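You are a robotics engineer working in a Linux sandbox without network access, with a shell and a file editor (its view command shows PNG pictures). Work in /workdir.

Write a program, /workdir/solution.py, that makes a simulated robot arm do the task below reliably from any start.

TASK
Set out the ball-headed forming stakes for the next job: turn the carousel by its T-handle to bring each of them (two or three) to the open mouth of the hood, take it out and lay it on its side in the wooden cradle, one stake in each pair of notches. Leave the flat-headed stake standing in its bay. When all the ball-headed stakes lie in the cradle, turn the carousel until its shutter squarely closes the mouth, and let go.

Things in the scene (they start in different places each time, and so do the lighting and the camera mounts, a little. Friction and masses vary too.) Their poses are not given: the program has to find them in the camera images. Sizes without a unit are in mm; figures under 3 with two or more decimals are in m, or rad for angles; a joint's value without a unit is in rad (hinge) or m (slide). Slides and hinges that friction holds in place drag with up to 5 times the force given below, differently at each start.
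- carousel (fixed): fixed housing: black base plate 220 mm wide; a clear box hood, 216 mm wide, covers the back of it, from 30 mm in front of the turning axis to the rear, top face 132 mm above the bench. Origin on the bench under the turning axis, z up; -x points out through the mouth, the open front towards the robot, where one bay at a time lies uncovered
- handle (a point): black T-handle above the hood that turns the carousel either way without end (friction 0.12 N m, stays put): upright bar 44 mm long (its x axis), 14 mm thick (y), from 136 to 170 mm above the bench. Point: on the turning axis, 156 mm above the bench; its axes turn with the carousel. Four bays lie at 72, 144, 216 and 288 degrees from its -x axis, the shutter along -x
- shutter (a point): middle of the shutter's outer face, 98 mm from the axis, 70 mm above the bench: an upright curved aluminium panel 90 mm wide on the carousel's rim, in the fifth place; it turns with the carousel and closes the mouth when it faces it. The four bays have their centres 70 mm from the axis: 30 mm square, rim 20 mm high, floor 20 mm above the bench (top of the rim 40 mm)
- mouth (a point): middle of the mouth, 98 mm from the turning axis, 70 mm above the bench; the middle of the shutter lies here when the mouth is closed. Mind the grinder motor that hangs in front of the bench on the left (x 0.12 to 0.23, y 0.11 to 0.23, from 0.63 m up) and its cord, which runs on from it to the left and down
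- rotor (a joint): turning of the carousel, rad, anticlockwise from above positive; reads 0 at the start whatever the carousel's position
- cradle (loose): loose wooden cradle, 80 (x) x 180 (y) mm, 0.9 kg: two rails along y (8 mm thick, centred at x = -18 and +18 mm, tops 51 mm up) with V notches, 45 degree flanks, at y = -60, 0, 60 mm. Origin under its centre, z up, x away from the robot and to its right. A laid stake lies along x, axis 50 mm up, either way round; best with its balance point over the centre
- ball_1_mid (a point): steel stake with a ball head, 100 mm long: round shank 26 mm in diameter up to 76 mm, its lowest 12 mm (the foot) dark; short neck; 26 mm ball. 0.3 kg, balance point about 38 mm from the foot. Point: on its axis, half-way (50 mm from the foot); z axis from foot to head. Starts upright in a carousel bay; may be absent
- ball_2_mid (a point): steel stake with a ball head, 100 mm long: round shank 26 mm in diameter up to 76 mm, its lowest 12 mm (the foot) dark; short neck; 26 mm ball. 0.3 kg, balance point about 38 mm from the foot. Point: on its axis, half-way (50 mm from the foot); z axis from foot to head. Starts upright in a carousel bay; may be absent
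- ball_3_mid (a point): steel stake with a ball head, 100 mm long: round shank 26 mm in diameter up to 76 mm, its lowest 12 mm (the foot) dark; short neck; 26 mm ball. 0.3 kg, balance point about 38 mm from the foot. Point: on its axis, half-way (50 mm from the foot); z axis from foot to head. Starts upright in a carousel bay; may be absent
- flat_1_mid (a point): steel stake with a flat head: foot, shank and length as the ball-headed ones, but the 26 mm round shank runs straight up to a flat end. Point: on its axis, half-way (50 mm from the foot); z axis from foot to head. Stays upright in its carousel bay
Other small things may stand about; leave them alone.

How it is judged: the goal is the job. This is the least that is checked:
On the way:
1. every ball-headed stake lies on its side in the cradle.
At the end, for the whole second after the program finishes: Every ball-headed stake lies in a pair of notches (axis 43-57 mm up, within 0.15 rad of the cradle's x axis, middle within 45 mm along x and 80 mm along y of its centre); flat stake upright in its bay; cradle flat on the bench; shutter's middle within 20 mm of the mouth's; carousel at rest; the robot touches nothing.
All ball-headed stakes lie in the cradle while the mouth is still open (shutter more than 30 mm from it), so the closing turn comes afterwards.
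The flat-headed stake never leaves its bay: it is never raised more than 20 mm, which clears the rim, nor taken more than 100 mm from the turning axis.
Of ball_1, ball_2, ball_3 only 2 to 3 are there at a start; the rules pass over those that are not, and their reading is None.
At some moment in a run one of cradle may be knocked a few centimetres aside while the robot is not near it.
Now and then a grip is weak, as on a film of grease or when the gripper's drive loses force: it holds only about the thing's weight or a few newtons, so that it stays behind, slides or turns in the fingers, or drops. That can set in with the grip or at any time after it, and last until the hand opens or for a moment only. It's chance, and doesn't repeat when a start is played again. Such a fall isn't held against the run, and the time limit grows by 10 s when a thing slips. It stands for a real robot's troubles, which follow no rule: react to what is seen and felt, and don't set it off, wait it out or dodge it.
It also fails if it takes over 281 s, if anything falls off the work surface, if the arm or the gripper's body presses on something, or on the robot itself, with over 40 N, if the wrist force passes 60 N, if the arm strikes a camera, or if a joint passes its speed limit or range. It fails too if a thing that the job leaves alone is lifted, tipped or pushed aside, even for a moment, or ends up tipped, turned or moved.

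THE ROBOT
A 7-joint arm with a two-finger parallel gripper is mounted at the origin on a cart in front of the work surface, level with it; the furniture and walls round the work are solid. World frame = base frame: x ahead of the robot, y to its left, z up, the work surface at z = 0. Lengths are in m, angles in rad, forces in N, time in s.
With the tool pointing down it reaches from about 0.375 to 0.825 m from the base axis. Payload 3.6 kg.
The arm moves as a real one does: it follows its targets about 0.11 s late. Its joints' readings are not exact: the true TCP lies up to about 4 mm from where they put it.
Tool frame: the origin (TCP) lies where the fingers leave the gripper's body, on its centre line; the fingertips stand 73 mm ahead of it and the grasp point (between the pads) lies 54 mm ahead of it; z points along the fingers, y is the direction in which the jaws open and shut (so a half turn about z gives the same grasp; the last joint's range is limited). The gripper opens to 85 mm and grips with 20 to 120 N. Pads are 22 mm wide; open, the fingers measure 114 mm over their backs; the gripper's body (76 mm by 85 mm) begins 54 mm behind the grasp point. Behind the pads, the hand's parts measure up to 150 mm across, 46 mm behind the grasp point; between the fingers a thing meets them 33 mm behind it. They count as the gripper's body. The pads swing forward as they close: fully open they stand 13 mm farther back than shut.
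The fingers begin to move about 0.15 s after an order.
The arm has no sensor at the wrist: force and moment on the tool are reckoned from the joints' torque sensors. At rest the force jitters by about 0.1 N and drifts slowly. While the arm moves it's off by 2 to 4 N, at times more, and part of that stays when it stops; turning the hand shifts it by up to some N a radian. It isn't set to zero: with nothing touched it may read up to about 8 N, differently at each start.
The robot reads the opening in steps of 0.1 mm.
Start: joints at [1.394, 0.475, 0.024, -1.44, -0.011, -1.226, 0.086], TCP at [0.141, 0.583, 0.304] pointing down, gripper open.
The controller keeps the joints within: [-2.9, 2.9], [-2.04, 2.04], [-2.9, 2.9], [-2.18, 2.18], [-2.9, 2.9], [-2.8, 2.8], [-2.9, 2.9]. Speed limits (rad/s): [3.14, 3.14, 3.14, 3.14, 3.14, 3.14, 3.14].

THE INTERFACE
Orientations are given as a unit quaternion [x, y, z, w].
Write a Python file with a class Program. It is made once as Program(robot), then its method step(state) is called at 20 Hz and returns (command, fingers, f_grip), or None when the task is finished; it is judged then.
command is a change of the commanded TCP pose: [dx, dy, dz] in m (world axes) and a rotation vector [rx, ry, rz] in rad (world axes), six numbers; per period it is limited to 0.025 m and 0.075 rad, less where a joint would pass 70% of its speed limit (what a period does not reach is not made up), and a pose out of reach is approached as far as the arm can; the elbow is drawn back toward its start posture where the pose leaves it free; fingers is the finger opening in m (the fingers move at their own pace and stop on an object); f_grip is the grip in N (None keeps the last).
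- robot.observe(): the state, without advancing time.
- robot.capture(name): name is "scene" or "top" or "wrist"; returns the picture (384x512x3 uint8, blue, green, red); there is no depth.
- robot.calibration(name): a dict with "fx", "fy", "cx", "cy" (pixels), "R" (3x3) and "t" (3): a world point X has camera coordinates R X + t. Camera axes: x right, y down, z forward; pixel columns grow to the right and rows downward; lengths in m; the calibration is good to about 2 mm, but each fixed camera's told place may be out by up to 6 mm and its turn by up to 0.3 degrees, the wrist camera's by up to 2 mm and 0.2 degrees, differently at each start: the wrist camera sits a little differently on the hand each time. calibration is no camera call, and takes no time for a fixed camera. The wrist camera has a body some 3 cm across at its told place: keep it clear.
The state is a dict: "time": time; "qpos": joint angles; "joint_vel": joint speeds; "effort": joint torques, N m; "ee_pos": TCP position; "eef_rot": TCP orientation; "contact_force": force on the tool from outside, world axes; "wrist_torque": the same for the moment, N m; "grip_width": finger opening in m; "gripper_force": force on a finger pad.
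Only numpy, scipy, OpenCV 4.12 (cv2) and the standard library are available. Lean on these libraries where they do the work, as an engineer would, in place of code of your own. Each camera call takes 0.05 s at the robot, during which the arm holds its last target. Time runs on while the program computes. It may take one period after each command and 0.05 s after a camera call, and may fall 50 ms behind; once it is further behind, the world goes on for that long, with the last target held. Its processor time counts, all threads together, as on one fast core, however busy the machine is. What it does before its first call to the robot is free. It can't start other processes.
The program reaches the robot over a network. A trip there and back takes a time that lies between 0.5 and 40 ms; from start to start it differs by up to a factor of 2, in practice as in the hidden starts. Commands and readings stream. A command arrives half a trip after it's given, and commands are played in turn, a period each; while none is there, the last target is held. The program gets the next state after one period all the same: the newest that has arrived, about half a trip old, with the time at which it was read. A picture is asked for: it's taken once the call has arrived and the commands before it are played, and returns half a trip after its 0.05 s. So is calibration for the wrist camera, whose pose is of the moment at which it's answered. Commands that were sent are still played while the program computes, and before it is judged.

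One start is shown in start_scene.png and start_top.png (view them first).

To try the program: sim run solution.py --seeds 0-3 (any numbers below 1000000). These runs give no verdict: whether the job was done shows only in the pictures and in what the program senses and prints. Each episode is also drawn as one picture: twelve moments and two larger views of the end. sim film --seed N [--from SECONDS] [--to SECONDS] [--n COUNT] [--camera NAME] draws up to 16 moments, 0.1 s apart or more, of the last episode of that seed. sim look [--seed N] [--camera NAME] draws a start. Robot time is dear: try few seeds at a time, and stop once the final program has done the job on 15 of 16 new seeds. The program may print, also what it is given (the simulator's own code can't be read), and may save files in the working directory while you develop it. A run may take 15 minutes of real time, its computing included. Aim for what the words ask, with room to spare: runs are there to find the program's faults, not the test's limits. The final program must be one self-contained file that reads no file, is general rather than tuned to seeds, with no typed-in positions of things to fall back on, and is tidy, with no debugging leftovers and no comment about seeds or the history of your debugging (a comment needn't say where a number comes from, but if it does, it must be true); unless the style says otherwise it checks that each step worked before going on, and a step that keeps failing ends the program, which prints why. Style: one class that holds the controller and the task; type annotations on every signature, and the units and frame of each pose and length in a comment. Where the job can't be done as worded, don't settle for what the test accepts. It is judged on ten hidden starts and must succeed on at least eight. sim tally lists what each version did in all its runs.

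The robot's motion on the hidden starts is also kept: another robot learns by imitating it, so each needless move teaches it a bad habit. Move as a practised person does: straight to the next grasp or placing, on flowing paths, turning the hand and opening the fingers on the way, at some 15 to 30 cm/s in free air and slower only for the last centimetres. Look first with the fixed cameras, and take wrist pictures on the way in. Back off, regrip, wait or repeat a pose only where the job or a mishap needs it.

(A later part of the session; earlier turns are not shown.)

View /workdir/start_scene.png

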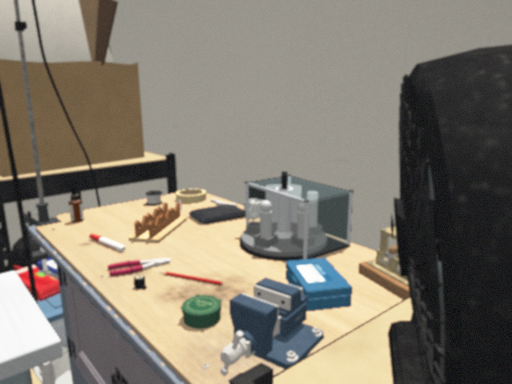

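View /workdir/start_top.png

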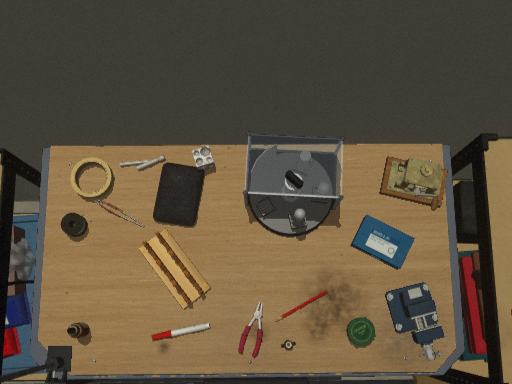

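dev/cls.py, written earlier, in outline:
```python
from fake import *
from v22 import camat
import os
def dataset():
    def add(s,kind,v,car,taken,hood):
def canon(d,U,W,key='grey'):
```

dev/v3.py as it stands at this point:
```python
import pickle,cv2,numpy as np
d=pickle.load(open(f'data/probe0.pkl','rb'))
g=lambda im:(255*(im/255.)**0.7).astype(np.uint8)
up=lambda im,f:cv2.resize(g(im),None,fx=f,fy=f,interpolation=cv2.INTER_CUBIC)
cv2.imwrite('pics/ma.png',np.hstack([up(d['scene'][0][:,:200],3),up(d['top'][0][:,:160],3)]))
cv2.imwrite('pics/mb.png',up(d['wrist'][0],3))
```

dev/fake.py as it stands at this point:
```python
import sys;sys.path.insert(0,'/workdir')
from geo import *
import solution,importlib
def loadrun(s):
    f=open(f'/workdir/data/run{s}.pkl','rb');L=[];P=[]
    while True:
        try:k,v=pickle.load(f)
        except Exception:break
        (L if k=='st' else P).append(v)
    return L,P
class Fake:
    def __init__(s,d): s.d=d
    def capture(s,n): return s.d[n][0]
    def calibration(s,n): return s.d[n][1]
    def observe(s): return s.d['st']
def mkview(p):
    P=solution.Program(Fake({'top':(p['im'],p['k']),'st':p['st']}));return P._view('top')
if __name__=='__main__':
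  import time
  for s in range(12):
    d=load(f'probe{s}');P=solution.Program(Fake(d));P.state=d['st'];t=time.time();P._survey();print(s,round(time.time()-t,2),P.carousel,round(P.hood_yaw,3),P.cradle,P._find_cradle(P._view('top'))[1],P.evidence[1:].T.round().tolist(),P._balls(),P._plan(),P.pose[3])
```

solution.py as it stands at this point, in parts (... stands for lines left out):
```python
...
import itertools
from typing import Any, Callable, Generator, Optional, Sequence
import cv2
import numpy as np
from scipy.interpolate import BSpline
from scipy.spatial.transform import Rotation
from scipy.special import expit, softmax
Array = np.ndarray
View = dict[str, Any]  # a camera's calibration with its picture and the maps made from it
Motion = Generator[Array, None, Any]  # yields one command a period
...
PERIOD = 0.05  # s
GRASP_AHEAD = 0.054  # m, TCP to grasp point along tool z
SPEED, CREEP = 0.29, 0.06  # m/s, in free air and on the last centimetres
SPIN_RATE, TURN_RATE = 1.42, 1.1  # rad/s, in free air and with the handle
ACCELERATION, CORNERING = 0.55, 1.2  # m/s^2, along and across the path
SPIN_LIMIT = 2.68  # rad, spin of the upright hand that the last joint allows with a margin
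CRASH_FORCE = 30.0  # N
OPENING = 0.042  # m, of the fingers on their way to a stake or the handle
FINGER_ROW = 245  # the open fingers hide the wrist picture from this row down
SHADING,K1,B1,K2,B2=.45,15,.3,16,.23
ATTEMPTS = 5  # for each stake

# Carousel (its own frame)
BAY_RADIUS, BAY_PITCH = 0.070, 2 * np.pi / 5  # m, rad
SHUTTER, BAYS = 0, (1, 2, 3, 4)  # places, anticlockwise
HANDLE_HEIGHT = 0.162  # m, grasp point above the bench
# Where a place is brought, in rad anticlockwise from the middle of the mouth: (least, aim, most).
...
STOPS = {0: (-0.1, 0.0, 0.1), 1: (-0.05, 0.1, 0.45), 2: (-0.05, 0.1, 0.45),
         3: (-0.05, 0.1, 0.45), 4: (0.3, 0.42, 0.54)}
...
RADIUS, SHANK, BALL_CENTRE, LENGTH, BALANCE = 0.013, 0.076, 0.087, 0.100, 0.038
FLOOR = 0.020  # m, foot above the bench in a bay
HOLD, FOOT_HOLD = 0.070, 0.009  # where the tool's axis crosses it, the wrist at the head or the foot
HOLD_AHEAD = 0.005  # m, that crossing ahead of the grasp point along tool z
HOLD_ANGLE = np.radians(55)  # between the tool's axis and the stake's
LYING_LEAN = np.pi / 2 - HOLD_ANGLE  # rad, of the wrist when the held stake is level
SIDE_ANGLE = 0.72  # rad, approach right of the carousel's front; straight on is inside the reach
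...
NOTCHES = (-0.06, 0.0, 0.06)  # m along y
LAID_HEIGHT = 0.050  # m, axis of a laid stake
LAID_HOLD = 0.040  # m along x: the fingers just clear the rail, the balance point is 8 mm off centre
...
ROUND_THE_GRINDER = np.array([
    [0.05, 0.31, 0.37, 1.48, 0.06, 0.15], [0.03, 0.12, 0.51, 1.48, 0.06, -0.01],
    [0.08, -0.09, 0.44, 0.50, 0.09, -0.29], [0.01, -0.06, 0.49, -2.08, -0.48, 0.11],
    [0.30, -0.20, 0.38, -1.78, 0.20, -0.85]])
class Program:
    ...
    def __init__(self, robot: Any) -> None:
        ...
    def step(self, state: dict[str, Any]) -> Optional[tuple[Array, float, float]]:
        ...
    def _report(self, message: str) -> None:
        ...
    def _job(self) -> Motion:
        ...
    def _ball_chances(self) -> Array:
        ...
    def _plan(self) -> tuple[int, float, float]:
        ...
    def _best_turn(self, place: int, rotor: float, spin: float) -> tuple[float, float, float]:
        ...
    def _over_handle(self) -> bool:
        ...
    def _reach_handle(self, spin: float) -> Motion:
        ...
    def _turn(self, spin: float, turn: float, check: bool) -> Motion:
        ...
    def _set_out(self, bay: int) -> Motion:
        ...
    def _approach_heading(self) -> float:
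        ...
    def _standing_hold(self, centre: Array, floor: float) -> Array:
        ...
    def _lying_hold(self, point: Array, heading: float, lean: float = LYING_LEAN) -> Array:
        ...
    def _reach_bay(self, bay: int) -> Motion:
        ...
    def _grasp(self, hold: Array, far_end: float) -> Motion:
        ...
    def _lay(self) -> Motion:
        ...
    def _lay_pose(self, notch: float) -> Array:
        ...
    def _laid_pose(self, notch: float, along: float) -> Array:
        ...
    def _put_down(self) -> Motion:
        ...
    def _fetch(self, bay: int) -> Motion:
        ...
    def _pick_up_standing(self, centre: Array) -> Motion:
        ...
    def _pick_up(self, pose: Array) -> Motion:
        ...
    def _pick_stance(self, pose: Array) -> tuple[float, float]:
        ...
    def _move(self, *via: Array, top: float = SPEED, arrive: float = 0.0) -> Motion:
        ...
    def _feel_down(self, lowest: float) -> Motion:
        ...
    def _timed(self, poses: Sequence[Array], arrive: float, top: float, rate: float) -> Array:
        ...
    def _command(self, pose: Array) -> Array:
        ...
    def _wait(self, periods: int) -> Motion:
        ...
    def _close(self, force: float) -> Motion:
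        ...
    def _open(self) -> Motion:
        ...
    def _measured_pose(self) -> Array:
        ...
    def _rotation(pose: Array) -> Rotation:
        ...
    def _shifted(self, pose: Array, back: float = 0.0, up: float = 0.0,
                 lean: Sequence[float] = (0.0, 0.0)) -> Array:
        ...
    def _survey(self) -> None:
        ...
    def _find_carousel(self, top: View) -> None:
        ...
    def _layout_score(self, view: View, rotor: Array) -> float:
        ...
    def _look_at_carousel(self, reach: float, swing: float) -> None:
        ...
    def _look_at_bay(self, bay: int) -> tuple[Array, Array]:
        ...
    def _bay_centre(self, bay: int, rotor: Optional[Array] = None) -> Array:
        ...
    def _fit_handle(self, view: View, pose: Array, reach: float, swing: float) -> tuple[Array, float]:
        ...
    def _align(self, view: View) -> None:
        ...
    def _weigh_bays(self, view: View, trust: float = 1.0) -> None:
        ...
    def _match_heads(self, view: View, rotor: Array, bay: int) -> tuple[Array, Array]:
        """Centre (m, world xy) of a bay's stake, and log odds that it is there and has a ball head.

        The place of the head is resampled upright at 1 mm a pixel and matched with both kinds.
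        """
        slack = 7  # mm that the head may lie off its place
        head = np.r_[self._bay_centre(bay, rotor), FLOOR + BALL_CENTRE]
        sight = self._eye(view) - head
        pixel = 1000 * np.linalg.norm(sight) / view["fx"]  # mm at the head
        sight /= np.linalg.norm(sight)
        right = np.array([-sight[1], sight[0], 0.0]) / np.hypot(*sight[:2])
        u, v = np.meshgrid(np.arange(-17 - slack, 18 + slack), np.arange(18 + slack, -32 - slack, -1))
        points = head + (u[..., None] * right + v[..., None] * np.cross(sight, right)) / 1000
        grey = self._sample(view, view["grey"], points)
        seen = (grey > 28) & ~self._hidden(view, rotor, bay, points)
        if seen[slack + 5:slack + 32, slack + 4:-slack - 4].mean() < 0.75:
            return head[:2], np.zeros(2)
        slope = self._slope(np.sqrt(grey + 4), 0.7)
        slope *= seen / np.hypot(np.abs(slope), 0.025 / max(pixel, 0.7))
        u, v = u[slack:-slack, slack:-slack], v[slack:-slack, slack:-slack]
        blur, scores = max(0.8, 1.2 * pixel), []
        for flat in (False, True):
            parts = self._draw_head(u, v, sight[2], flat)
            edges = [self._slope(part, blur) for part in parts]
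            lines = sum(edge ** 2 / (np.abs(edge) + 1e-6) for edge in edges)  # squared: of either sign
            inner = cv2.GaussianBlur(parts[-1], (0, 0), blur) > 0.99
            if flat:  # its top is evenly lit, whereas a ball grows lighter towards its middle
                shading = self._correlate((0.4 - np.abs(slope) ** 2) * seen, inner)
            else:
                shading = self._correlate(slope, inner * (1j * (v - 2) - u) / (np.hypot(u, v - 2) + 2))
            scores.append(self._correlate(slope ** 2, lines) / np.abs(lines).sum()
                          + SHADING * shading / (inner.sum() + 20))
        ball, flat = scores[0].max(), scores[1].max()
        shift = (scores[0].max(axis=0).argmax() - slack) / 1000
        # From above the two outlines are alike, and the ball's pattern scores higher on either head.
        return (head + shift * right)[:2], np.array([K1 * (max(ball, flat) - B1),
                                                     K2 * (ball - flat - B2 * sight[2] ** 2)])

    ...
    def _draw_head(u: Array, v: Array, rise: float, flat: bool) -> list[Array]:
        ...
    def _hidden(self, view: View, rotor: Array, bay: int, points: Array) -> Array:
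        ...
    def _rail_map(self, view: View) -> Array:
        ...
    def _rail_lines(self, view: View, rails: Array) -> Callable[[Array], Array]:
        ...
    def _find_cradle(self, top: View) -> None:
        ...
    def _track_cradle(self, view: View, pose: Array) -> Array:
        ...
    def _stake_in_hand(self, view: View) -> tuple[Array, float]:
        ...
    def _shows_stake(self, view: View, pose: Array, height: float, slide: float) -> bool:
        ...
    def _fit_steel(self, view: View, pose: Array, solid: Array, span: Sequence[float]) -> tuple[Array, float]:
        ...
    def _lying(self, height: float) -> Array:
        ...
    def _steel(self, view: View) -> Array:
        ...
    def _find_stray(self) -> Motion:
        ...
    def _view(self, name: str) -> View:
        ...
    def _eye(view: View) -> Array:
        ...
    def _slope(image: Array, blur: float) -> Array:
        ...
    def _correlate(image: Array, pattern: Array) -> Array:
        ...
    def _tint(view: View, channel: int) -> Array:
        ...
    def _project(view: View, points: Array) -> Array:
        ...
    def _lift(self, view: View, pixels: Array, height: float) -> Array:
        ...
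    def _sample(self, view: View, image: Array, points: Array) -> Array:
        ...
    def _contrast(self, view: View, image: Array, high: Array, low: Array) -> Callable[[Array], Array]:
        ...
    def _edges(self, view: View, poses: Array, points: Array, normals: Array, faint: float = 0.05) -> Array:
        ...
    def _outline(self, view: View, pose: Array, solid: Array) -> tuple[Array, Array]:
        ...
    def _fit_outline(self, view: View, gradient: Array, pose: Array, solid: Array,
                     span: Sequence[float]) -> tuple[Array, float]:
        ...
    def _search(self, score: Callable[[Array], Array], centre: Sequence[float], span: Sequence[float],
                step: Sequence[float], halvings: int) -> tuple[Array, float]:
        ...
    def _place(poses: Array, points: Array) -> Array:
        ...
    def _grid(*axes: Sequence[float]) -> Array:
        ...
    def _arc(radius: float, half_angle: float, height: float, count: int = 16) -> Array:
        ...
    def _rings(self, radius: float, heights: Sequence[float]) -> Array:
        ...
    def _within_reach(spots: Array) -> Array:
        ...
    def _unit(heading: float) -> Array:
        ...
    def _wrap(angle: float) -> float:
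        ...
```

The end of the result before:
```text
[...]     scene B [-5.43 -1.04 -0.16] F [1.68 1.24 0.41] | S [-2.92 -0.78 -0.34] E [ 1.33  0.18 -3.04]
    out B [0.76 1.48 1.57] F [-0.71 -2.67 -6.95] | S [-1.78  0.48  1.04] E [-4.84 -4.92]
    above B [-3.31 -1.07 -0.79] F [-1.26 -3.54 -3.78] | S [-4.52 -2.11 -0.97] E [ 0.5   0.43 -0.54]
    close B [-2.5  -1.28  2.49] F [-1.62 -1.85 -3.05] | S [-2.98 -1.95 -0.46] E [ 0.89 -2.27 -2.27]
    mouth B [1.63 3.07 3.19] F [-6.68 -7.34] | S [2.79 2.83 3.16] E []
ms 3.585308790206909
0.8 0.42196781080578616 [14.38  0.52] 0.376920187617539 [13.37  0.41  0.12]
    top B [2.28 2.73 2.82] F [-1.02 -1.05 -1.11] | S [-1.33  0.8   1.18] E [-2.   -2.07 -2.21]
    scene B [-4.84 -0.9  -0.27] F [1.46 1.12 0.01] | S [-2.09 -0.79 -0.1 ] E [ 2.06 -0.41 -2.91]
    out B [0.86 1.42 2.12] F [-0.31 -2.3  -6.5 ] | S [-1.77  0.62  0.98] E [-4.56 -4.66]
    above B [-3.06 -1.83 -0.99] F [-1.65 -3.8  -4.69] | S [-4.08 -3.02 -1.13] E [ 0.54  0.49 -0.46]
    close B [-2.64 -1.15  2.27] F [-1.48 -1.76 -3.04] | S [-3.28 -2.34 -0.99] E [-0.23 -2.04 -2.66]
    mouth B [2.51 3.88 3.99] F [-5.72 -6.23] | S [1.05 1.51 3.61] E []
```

```bash
cd /workdir && export OMP_NUM_THREADS=1; python3 - <<'E'
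s=open('solution.py').read()
s=s.replace('SHADING,K1,B1,K2,B2=.45,15,.3,16,.23\n','').replace('SHADING * shading','0.55 * shading').replace('''        return (head + shift * right)[:2], np.array([K1 * (max(ball, flat) - B1),
                                                     K2 * (ball - flat - B2 * sight[2] ** 2)])''','''        odds = 16 * np.array([max(ball, flat) - 0.45, ball - flat - 0.37 * sight[2] ** 2])
        return (head + shift * right)[:2], odds''')
open('solution.py','w').write(s)
E
grep -c "def " solution.py; grep "def " solution.py | sort | uniq -d; cat > dev/t1.py <<'E'
from cls import *
import time
np.set_printoptions(precision=3)
ims=[]
for s in range(12):
    d=load(f'probe{s}');P=solution.Program(Fake(d));P.state=d['st'];t=time.time();P._survey();t=time.time()-t;top=P._view('top')
    r=P._rail_map(top);f=P._rail_lines(top,r);G=P._grid(np.arange(.3,.8,.005),np.arange(-.6,.6,.005),[0]);G=G[P._within_reach(G[:,:2])&(np.linalg.norm(G[:,:2]-P.cradle[:2],axis=1)>.1)]
    alt=max(f(G+[0,0,y]).max() for y in np.arange(-2.3,.8,.12))
    print(s,round(t,2),P.carousel,P.cradle,'lines',f(P.cradle[None]),round(alt,2),'lay',round(P._layout_score(top,P.carousel),1),round(P._layout_score(top,P.carousel+[0,0,np.pi]),1),''.join('F' if FLAT[s]==b else 'E' if EMPTY.get(s)==b else 'B' for b in range(1,5)),P._ball_chances()[1:],P._plan()[0])
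for s in range(5):
    L,Ps=loadrun(s)
    for p in Ps:
        if p['by']!='_lay':continue
        P=solution.Program(None);v=mkview(p);P.pose=p['pose'];P.mount=p['mount']
        if p['name']=='wrist':
            po,h=P._stake_in_hand(v);t=time.time();seen,sc=P._fit_steel(v,po,P._lying(h),[.021,.021,.1]);t=time.time()-t;t2=time.time()
            try: c=[P._track_cradle(v,p['cradle']+e)-p['cradle'] for e in([0,0,0],[.035,.03,.2],[-.04,.02,-.2],[-.03,-.03,0])]
            except RuntimeError as e: c=e
            print(s,p['t'],round(h,3),P._place(np.array([0,0,-po[2]]),np.array([seen-po]))[0],round(sc,2),round(t,3),round((time.time()-t2)/4,3),*np.atleast_1d(c))
        else:
            t0=mkview(Ps[[q['name'] for q in Ps].index('top')]);new=P._steel(v)&~P._steel(t0);im=p['im'].copy();im[P._steel(v)]=(255,0,0);im[new]=(0,0,255);ims.append(im)
            if len(ims)%3==1:
                ti=P._tint(v,0);print('   wood',np.median(ti[(ti>.25)&(v['grey']>90)]),'arm',np.median(ti[330:350,420:440]))
cv2.imwrite('pics/ma.png',grid(ims[1::2],3))
E
sed -i "s/P=solution.Program(Fake({'top':(p\['im'\],p\['k'\]),'st':p\['st'\]}));return P._view('top')/P=solution.Program(Fake({'top':(p['im'],p['k']),'st':p['st']}));return dict(P._view('top'),last_row=245 if p['name']=='wrist' else 384)/" dev/fake.py; python3 dev/t1.py
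```

View /workdir/pics/ma.png

```text
76
0 0.19 [ 0.652 -0.122  1.4  ] [ 0.497  0.154 -0.872] lines [1.892] 0.66 lay 26.9 -9.8 FBBB [0.017 0.936 0.978 0.984] 2
1 0.17 [ 0.656 -0.085 -0.575] [ 0.481  0.164 -0.847] lines [1.732] 0.72 lay 31.0 -12.8 FBBB [0.008 0.981 0.985 0.938] 2
2 0.18 [ 0.683 -0.131  2.279] [ 0.49   0.176 -0.947] lines [1.862] 0.62 lay 19.0 -14.5 BBBF [0.934 0.75  0.975 0.029] 1
3 0.17 [ 0.663 -0.109  0.962] [ 0.475  0.172 -0.835] lines [1.864] 0.62 lay 13.6 -13.5 FBBE [0.016 0.997 0.985 0.078] 2
4 0.16 [ 0.67  -0.113  4.017] [ 0.486  0.162 -0.815] lines [1.667] 0.55 lay 27.5 -10.0 FBBE [0.001 0.999 0.999 0.03 ] 2
5 0.17 [ 0.644 -0.129 -1.175] [ 0.5    0.192 -0.835] lines [1.396] 0.78 lay 27.5 -11.9 BFBB [0.984 0.006 0.984 0.949] 1
6 0.14 [ 0.676 -0.1    2.967] [ 0.501  0.191 -0.872] lines [1.704] 0.56 lay 36.6 -13.7 BFBB [0.953 0.002 0.986 0.973] 4
7 0.16 [ 0.676 -0.108 -1.075] [ 0.489  0.193 -0.955] lines [1.782] 0.61 lay 17.8 -12.1 EFBB [0.055 0.006 0.998 0.995] 4
8 0.17 [ 0.669 -0.121  2.704] [ 0.488  0.173 -0.955] lines [1.522] 0.67 lay 18.0 -18.2 FEBB [0.017 0.066 0.998 0.99 ] 3
9 0.16 [ 0.659 -0.136  1.729] [ 0.48   0.201 -0.74 ] lines [1.754] 0.54 lay 37.7 -13.9 FBBB [0.01  0.948 0.984 0.984] 2
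10 0.17 [ 0.678 -0.128  1.917] [ 0.49   0.186 -0.935] lines [1.731] 0.67 lay 24.7 -15.4 BFBB [0.976 0.013 0.98  0.98 ] 1
11 0.17 [ 0.651 -0.096 -0.412] [ 0.472  0.153 -0.905] lines [1.762] 0.63 lay 10.9 -9.5 BEFB [0.996 0.018 0.012 0.994] 1
   wood 0.6814477 arm 0.15136725
0 16.1083 0.099 [ 0.    -0.     0.013] 0.61 0.033 0.036 [-0.003 -0.004  0.008] [-0.002 -0.002  0.012] [-0.002 -0.002  0.012] [-0.003 -0.004  0.008]
0 31.3167 0.099 [-0.    -0.     0.013] 0.63 0.031 0.036 [ 0.    -0.    -0.011] [-0.    -0.001 -0.014] [-0.    -0.001 -0.014] [ 0.    -0.    -0.011]
0 44.5333 0.098 [-0.    -0.     0.013] 0.62 0.026 0.035 [0.008 0.007 0.005] [0.009 0.008 0.003] [0.009 0.008 0.01 ] [0.008 0.007 0.005]
   wood 0.80354244 arm 0.25033963
1 16.8833 0.099 [-0.002 -0.002 -0.013] 0.54 0.029 0.034 [-0.005 -0.004  0.014] [-0.004 -0.003  0.015] [-0.005 -0.004  0.021] [-0.005 -0.004  0.014]
1 31.5083 0.095 [-0.019 -0.011  0.1  ] 0.16 0.027 0.009 the cradle is not to be seen
1 45.3417 0.099 [-0.003 -0.002  0.   ] 0.58 0.028 0.04 [-0.006 -0.015  0.034] [-0.004 -0.014  0.035] [-0.017 -0.025  0.034] [-0.006 -0.015  0.034]
   wood 0.7057806 arm 0.16868034
2 18.825 0.099 [-0.001 -0.002 -0.038] 0.6 0.03 0.039 [ 0.002 -0.001  0.   ] [ 0.001 -0.001  0.   ] [ 0.002 -0.001  0.006] [ 0.002 -0.001  0.   ]
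2 33.7833 0.099 [-0.001 -0.001  0.013] 0.59 0.029 0.034 [-0.004 -0.004 -0.004] [-0.002 -0.003  0.002] [-0.004 -0.004 -0.001] [-0.004 -0.004 -0.004]
2 48.4417 0.099 [-0.001 -0.001  0.   ] 0.61 0.028 0.036 [ 0.013 -0.005 -0.012] [ 0.013 -0.004 -0.006] [ 0.013 -0.005 -0.004] [ 0.013 -0.005 -0.012]
   wood 0.6509158 arm 0.12078947
3 19.5667 0.098 [-0.003 -0.001  0.025] 0.54 0.033 0.039 [-0.002 -0.     0.   ] [-0.003 -0.001 -0.005] [-0.003 -0.001 -0.003] [-0.002 -0.     0.   ]
3 33.725 0.099 [-0.001 -0.001  0.   ] 0.59 0.03 0.042 [-0.001  0.    -0.004] [-0.001  0.    -0.006] [-0.001  0.    -0.006] [-0.001  0.    -0.004]
4 16.775 0.099 [-0.002 -0.     0.   ] 0.46 0.031 0.038 [-0.009 -0.004  0.01 ] [-0.009 -0.004  0.006] [-0.008 -0.003  0.006] [-0.009 -0.004  0.01 ]
   wood 0.683171 arm -0.443797
4 29.8417 0.098 [-0.005 -0.003 -0.038] 0.59 0.027 0.039 [-0.001 -0.     0.007] [0.002 0.002 0.016] [0.   0.   0.01] [-0.    -0.     0.007]
```

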